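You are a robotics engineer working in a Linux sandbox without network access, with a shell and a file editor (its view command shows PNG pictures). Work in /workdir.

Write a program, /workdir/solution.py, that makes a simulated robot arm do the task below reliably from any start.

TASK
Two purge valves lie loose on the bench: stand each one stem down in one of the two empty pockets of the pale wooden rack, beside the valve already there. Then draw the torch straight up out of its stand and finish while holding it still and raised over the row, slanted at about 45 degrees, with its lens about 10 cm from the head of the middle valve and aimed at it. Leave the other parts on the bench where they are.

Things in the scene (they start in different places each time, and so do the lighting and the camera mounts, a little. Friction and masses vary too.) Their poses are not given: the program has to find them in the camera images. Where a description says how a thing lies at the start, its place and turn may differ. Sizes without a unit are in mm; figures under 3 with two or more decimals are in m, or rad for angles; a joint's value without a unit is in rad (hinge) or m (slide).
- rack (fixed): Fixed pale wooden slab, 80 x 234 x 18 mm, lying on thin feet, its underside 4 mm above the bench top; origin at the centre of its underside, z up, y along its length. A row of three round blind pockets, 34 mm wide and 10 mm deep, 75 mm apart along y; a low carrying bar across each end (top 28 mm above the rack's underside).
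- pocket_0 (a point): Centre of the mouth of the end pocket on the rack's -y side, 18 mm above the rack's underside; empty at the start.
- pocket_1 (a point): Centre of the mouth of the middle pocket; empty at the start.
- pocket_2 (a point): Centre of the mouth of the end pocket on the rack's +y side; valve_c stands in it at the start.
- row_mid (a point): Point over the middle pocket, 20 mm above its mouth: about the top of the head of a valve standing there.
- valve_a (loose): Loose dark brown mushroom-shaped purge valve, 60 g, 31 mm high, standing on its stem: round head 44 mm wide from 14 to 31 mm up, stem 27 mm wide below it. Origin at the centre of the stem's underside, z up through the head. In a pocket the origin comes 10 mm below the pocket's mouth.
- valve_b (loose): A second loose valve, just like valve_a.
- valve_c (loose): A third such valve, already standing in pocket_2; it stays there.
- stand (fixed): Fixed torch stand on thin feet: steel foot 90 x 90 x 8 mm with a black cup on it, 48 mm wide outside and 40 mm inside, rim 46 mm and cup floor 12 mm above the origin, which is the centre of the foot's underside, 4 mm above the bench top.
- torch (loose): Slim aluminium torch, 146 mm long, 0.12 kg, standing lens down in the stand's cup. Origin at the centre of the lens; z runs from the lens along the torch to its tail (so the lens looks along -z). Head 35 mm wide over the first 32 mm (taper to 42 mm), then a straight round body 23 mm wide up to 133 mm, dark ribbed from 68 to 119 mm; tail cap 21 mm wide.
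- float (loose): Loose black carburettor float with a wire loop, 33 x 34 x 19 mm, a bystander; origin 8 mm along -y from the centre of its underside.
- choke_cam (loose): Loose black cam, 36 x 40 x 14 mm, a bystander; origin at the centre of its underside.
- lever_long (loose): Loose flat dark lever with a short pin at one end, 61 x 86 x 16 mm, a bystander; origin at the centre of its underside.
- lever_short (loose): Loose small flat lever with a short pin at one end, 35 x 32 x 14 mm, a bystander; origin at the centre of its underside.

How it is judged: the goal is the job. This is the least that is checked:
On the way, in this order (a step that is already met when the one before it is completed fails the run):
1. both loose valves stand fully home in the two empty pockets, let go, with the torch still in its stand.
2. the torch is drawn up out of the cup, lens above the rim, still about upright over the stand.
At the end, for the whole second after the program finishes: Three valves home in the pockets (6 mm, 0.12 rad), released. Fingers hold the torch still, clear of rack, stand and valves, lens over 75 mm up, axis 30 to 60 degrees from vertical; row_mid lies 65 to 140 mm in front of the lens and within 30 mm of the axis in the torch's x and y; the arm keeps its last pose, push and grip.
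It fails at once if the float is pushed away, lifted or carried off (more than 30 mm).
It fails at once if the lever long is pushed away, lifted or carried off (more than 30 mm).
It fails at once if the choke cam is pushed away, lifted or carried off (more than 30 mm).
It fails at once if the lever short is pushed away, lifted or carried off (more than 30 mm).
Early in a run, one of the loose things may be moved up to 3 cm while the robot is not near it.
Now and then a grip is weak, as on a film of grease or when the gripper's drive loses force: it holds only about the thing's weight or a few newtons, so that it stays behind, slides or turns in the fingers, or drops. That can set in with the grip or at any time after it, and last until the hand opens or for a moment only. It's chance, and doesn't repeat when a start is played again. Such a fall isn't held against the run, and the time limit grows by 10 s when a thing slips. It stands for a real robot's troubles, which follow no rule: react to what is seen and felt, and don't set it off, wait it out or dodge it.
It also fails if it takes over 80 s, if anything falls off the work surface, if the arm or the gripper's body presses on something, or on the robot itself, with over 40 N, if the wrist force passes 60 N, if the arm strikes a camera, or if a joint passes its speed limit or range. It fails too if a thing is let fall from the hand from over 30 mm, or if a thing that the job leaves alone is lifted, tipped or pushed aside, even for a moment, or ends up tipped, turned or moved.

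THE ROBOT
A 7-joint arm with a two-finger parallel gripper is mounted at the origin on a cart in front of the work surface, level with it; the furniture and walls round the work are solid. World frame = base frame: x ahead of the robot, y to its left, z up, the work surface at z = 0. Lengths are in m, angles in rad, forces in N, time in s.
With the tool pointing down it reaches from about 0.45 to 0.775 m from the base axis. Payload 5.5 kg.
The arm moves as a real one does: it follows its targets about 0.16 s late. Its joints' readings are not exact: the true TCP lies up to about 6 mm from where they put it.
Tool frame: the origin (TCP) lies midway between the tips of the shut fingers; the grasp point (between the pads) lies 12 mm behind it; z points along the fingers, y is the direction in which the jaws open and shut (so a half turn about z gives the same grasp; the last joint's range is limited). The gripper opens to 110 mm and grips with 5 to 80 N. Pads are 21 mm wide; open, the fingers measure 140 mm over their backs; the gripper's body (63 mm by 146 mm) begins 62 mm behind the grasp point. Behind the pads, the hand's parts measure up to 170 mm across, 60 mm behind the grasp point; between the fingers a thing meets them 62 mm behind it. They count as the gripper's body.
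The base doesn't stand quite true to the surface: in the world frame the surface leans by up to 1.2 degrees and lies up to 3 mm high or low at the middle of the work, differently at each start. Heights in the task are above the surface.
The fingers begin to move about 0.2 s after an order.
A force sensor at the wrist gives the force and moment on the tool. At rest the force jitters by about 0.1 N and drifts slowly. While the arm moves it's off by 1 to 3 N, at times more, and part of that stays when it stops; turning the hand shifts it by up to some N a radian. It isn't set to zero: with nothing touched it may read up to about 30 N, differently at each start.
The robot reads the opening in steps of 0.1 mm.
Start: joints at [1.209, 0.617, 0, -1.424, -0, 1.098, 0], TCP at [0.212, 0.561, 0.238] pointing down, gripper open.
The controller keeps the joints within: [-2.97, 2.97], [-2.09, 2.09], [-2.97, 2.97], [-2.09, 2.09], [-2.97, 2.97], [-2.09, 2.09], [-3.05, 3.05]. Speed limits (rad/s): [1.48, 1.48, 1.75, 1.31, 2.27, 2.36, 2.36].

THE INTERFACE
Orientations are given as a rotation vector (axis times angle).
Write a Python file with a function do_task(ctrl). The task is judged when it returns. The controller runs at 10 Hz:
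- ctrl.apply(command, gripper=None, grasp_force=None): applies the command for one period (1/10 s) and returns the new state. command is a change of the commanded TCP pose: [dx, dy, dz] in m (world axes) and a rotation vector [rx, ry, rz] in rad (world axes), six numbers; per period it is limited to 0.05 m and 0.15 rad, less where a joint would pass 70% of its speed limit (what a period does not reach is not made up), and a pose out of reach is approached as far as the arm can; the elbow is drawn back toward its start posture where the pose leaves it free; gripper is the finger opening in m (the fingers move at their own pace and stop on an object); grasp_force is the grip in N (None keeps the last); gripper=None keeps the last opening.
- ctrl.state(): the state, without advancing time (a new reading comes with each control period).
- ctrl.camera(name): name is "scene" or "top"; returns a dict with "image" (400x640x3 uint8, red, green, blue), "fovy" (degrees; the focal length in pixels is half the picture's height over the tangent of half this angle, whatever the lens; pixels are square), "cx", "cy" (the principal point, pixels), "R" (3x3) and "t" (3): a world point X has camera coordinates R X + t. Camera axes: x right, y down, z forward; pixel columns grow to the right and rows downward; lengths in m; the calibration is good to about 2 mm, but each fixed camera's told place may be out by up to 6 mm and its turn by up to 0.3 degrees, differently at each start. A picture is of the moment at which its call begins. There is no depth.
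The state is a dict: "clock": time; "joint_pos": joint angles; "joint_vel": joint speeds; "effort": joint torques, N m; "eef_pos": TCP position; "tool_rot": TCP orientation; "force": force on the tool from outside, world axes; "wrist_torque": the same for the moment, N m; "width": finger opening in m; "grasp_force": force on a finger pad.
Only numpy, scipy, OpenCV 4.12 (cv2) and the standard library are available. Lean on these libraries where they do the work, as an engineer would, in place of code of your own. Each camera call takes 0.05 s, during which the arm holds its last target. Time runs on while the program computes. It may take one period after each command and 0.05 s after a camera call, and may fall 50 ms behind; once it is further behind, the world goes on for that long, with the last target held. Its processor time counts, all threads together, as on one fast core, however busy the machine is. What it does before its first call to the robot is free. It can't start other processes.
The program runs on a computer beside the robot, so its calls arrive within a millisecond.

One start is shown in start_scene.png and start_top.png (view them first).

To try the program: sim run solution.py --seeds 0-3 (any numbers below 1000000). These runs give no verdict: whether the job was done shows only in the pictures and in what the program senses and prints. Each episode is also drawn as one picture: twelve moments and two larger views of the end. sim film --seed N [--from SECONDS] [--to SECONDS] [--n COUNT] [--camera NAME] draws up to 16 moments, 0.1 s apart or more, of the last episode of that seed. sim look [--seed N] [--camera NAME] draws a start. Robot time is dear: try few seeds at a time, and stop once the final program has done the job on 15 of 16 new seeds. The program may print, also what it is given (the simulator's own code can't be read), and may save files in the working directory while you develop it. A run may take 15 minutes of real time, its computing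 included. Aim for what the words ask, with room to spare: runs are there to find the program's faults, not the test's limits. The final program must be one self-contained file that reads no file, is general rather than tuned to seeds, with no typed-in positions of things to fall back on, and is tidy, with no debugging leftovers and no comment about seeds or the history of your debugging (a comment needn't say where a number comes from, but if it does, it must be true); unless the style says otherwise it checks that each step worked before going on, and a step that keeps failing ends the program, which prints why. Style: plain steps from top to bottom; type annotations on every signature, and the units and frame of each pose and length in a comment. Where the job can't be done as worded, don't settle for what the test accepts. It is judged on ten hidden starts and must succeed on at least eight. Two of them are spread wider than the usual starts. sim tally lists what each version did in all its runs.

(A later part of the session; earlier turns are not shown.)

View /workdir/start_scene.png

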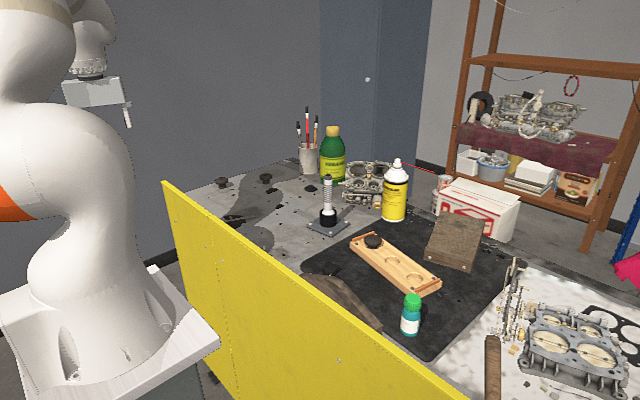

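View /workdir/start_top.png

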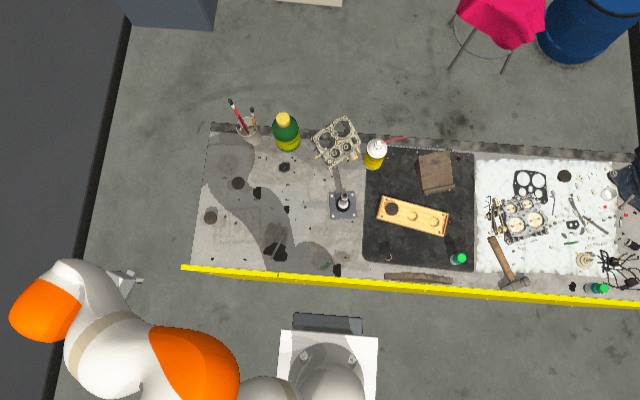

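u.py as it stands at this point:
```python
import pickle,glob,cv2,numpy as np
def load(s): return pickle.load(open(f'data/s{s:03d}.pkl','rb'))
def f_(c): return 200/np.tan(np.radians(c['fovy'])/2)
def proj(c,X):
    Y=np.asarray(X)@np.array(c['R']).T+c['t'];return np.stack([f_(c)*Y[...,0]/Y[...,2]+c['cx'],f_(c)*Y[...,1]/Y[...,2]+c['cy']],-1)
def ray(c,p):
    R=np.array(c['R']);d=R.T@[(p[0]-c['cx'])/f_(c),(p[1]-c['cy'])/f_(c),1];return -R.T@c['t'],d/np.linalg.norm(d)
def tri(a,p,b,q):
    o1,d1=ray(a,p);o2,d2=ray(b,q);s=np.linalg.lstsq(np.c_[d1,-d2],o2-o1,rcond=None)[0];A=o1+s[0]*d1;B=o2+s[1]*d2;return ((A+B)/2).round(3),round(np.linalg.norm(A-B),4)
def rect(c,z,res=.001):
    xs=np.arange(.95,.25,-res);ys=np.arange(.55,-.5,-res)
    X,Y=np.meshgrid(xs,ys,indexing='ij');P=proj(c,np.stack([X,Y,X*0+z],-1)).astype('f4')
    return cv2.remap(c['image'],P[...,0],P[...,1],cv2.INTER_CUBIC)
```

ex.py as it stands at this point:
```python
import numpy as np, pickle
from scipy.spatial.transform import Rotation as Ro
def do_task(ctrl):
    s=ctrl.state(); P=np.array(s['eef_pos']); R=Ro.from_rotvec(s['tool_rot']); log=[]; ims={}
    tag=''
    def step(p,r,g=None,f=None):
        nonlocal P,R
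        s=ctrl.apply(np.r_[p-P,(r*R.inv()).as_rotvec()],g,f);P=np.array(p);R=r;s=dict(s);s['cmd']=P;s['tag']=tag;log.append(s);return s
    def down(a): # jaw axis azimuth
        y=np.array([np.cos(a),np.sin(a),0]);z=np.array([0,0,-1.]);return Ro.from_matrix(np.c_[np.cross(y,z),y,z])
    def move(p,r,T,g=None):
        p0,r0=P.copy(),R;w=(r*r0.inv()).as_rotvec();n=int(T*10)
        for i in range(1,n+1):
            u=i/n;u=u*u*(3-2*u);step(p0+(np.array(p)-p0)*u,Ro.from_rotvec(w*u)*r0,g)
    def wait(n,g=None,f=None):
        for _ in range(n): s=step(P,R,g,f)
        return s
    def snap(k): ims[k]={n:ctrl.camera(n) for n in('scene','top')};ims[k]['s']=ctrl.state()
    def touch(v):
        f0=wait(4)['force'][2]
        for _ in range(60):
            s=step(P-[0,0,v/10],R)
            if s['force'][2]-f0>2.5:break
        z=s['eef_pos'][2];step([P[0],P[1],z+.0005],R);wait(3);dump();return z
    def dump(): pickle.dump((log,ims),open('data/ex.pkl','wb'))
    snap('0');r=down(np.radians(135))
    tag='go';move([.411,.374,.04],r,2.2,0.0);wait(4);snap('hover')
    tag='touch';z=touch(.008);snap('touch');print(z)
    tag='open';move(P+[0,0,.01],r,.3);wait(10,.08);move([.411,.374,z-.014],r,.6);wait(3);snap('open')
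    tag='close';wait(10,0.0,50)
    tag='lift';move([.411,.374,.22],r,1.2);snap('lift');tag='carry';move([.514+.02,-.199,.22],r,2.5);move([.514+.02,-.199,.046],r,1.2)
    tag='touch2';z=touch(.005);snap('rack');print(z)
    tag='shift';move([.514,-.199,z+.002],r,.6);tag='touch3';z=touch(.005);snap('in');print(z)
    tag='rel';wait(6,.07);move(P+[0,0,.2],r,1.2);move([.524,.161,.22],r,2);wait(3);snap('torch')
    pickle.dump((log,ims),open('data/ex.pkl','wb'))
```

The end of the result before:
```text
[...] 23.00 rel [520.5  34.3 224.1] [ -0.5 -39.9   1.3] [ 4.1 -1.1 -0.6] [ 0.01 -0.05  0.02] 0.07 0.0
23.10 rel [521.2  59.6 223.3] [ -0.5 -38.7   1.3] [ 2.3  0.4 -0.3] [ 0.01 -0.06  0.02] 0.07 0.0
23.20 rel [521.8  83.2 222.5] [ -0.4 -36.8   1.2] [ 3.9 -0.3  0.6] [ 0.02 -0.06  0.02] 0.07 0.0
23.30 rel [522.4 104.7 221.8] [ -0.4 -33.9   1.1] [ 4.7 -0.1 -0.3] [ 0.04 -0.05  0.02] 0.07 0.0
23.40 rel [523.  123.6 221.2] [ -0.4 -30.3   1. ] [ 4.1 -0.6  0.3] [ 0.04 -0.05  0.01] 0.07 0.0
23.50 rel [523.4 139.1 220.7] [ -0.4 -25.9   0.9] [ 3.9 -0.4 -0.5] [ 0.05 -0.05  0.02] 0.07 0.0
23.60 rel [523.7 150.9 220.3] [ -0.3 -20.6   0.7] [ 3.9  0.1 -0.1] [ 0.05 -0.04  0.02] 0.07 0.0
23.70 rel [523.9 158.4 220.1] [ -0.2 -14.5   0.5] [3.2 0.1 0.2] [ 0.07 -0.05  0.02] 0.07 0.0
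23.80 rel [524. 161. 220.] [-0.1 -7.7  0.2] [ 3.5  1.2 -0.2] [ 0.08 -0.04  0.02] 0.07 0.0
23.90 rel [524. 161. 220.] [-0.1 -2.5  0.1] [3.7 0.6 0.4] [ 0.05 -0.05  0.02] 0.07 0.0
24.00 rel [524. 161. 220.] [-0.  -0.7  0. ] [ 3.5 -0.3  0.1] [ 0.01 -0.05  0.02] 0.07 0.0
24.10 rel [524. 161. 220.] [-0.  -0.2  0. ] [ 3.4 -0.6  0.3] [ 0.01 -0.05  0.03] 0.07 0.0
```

```bash
cd /workdir; sed -i 's/^    pickle.dump((log,ims),open(.data\/ex.pkl.,.wb.))/    dump()/' ex.py; python3 - <<'E'
from u import *
log,ims=pickle.load(open('data/ex.pkl','rb'))
def crop(k,n,X,h=40,z=6):
    c=ims[k][n];p=proj(c,X).astype(int);im=cv2.resize(c['image'][p[1]-h:p[1]+h,p[0]-h:p[0]+h],None,fx=z,fy=z,interpolation=cv2.INTER_NEAREST)
    q=(proj(c,ims[k]['s']['eef_pos'])-p+h+.5)*z;cv2.circle(im,tuple(q.astype(int)),3,(255,0,0),-1);return im
v=[.411,.374,.04];r=[.514,-.199,.03]
A=[crop(k,'scene',v) for k in('0','touch','open')]+[crop('lift','scene',[.411,.374,.22])]
B=[crop(k,'scene',r) for k in('0','rack','in','torch')]
C=[crop('0','top',r),crop('torch','top',r),crop('torch','scene',[.524,.161,.17]),crop('0','top',[.524,.161,.03])]
cv2.imwrite('v0.png',np.vstack([np.hstack(x) for x in(A,B,C)])[...,::-1])
E
```

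View /workdir/v0.png

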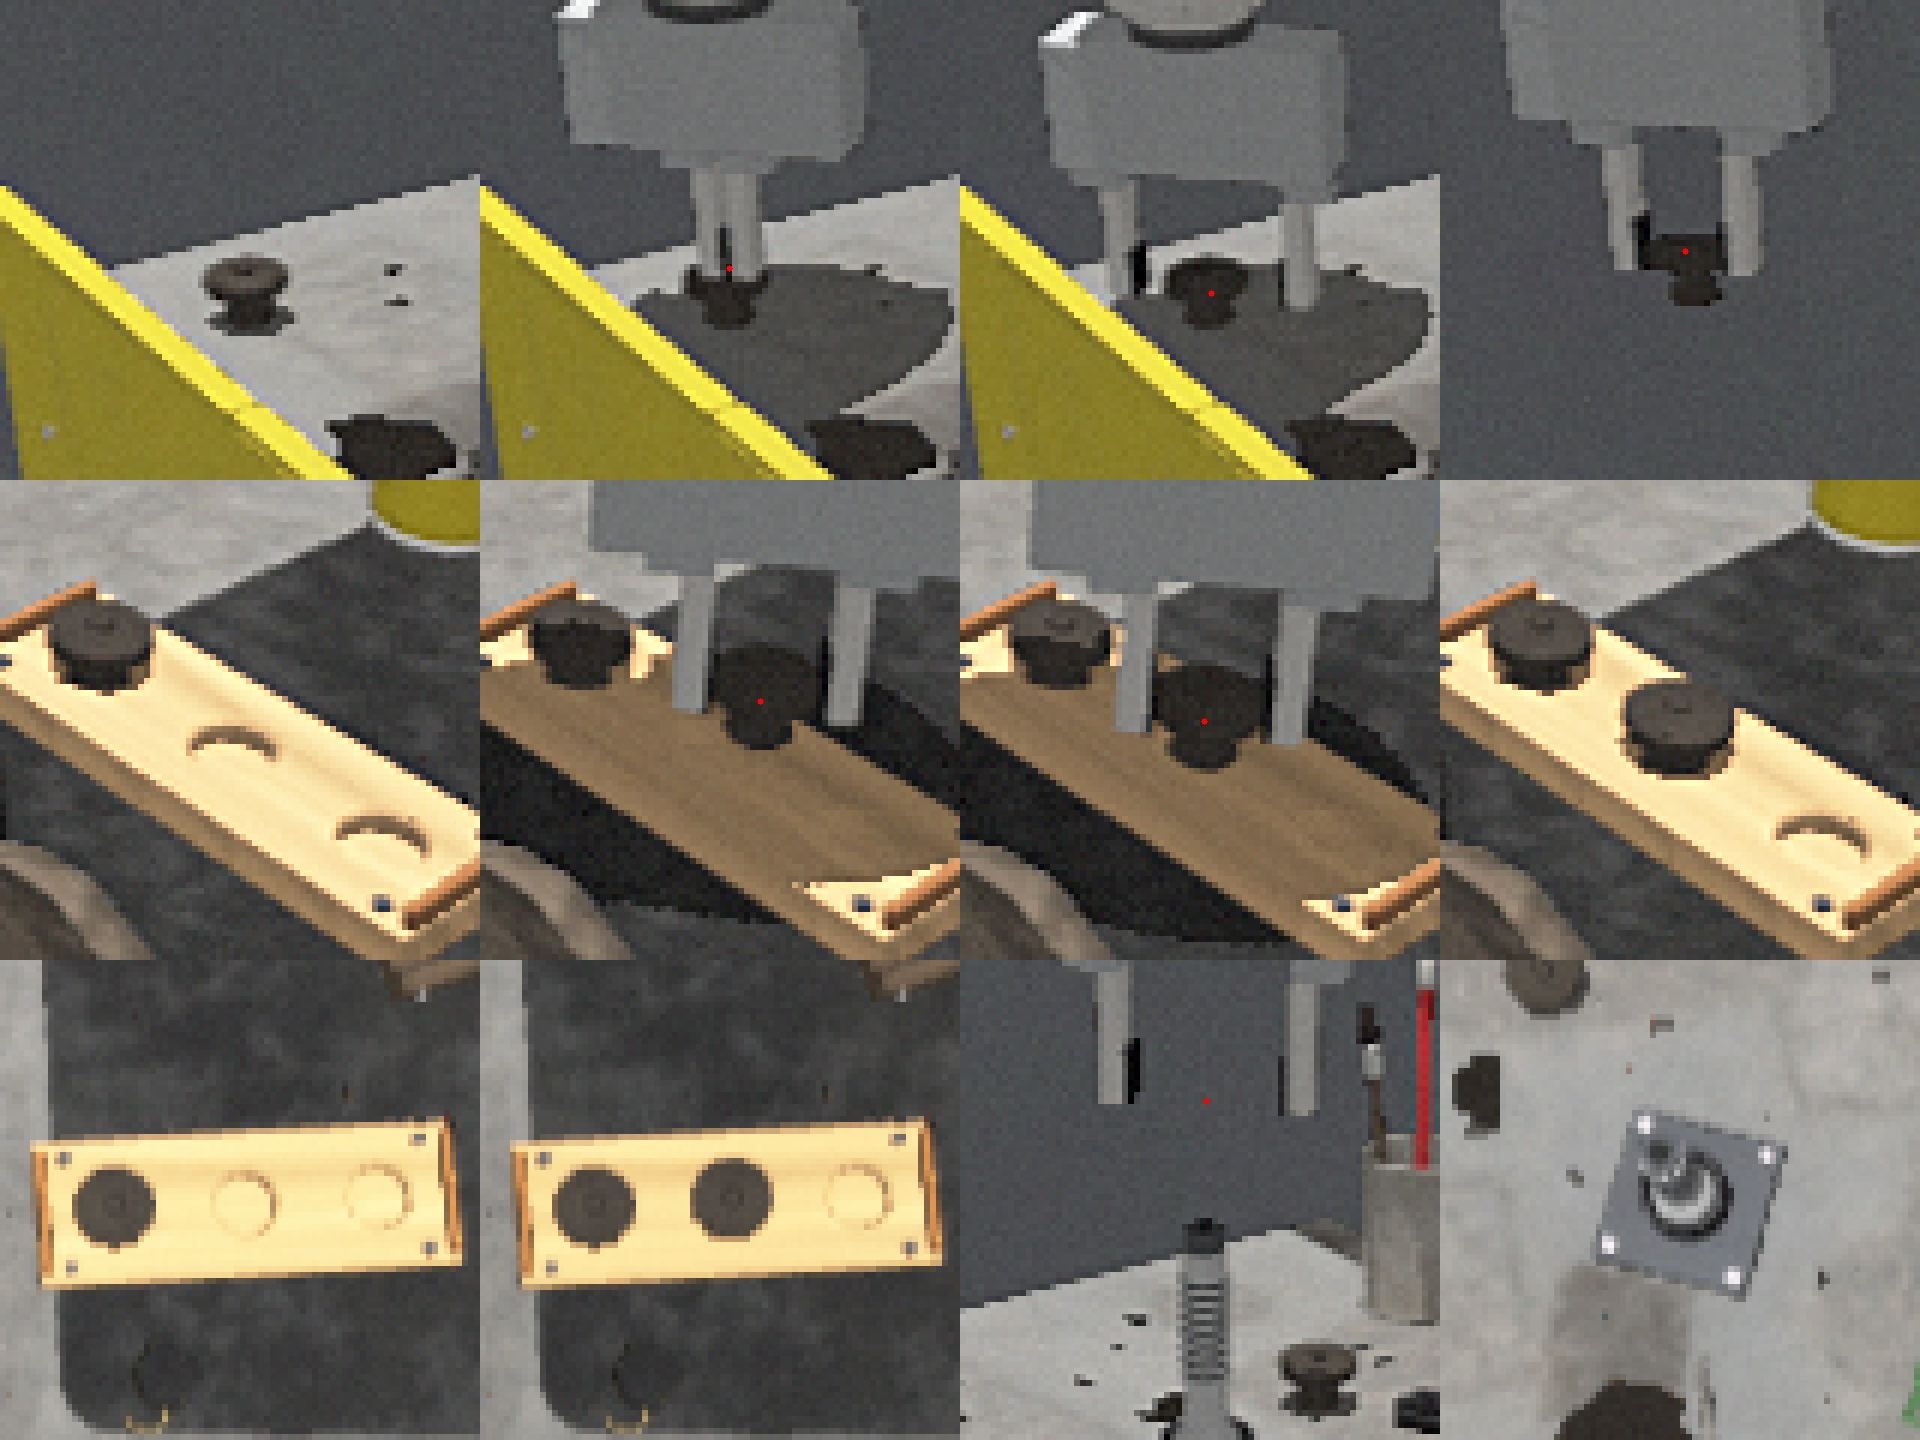

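```bash
cd /workdir; python3 - <<'E'
from u import *
A=[];B=[];avg=[]
for k in range(24):
    d=load(k);t=dict(d['cams']['top'][0]);s=d['cams']['scene'][0]
    im=rect(t,.022,.001).astype(float)
    m=((im[...,0]-im[...,2]>40)&(im[...,0]>150)&(im[...,2]>.3*im[...,0])).astype('u1')
    m=cv2.morphologyEx(m,cv2.MORPH_OPEN,np.ones((7,7)))
    c=max(cv2.findContours(m,0,1)[0],key=cv2.contourArea);(u,v),(w,h),a=cv2.minAreaRect(c)
    if w<h:w,h,a=h,w,a-90
    X=np.array([.95-v/1e3,.55-u/1e3,.022]);p=proj(s,X).astype(int)
    print(k,X.round(3),round(w),round(h),round(a),np.median(im[m>0],0),np.median(im[200:500,100:250].reshape(-1,3),0))
    M=cv2.getRotationMatrix2D((u,v),a,4);M[:,2]+=[600-u,240-v];avg.append(cv2.warpAffine(im,M,(1200,480),flags=cv2.INTER_CUBIC))
    A.append(cv2.resize(s['image'][p[1]-38:p[1]+38,p[0]-60:p[0]+60],None,fx=4,fy=4,interpolation=cv2.INTER_CUBIC))
cv2.imwrite('v0.png',np.vstack([np.hstack(A[i:i+4]) for i in range(0,24,4)])[...,::-1])
cv2.imwrite('v1.png',np.mean(avg,0)[...,::-1])
E
```

View /workdir/v0.png

View /workdir/v1.png

```text
0 [0.487 0.177 0.022] 238 85 8 [251. 221. 153.] [174. 173. 167.]
1 [ 0.528 -0.188  0.022] 234 84 -13 [253. 228. 142.] [169. 164. 151.]
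2 [0.563 0.073 0.022] 237 85 -8 [252. 226. 149.] [178. 176. 167.]
3 [ 0.516 -0.2    0.022] 236 85 -3 [252. 231. 163.] [170. 169. 166.]
4 [0.63  0.059 0.022] 236 85 -4 [254. 243. 174.] [201. 201. 192.]
5 [ 0.511 -0.197  0.022] 234 84 6 [253. 243. 168.] [197. 191. 179.]
6 [0.592 0.043 0.022] 236 84 0 [246. 228. 162.] [172. 171. 169.]
7 [ 0.533 -0.164  0.022] 234 85 8 [249. 224. 146.] [162. 161. 156.]
8 [0.559 0.108 0.022] 240 87 10 [253. 244. 169.] [204. 195. 178.]
9 [ 0.567 -0.159  0.022] 237 84 -8 [253. 231. 154.] [182. 181. 173.]
10 [0.524 0.056 0.022] 237 86 3 [249. 216. 142.] [167. 162. 155.]
11 [0.554 0.062 0.022] 234 84 26 [251. 220. 148.] [175. 174. 169.]
12 [ 0.552 -0.244  0.022] 236 85 16 [251. 225. 153.] [175. 175. 171.]
13 [ 0.519 -0.157  0.022] 236 85 7 [248. 220. 142.] [166. 167. 161.]
14 [ 0.554 -0.18   0.022] 236 84 -10 [249. 219. 143.] [168. 164. 157.]
15 [0.591 0.197 0.022] 241 85 28 [252. 238. 170.] [190. 187. 178.]
16 [ 0.536 -0.321  0.022] 236 84 -7 [252. 233. 152.] [189. 189. 181.]
17 [0.6   0.147 0.022] 239 85 1 [243. 200. 125.] [160. 152. 138.]
18 [ 0.578 -0.179  0.022] 235 84 12 [238. 205. 130.] [167. 164. 155.]
19 [ 0.534 -0.167  0.022] 234 84 13 [248. 212. 140.] [162. 160. 154.]
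20 [ 0.558 -0.284  0.022] 234 83 5 [222. 183. 119.] [141. 140. 135.]
21 [0.593 0.054 0.022] 237 85 -3 [249. 218. 150.] [169. 168. 165.]
22 [ 0.541 -0.159  0.022] 238 85 -4 [254. 247. 182.] [200. 194. 185.]
23 [0.583 0.055 0.022] 236 86 27 [228. 185. 113.] [163. 158. 147.]
[ WARN:0@14.068] global loadsave.cpp:1063 imwrite_ Unsupported depth image for selected encoder is fallbacked to CV_8U.
```

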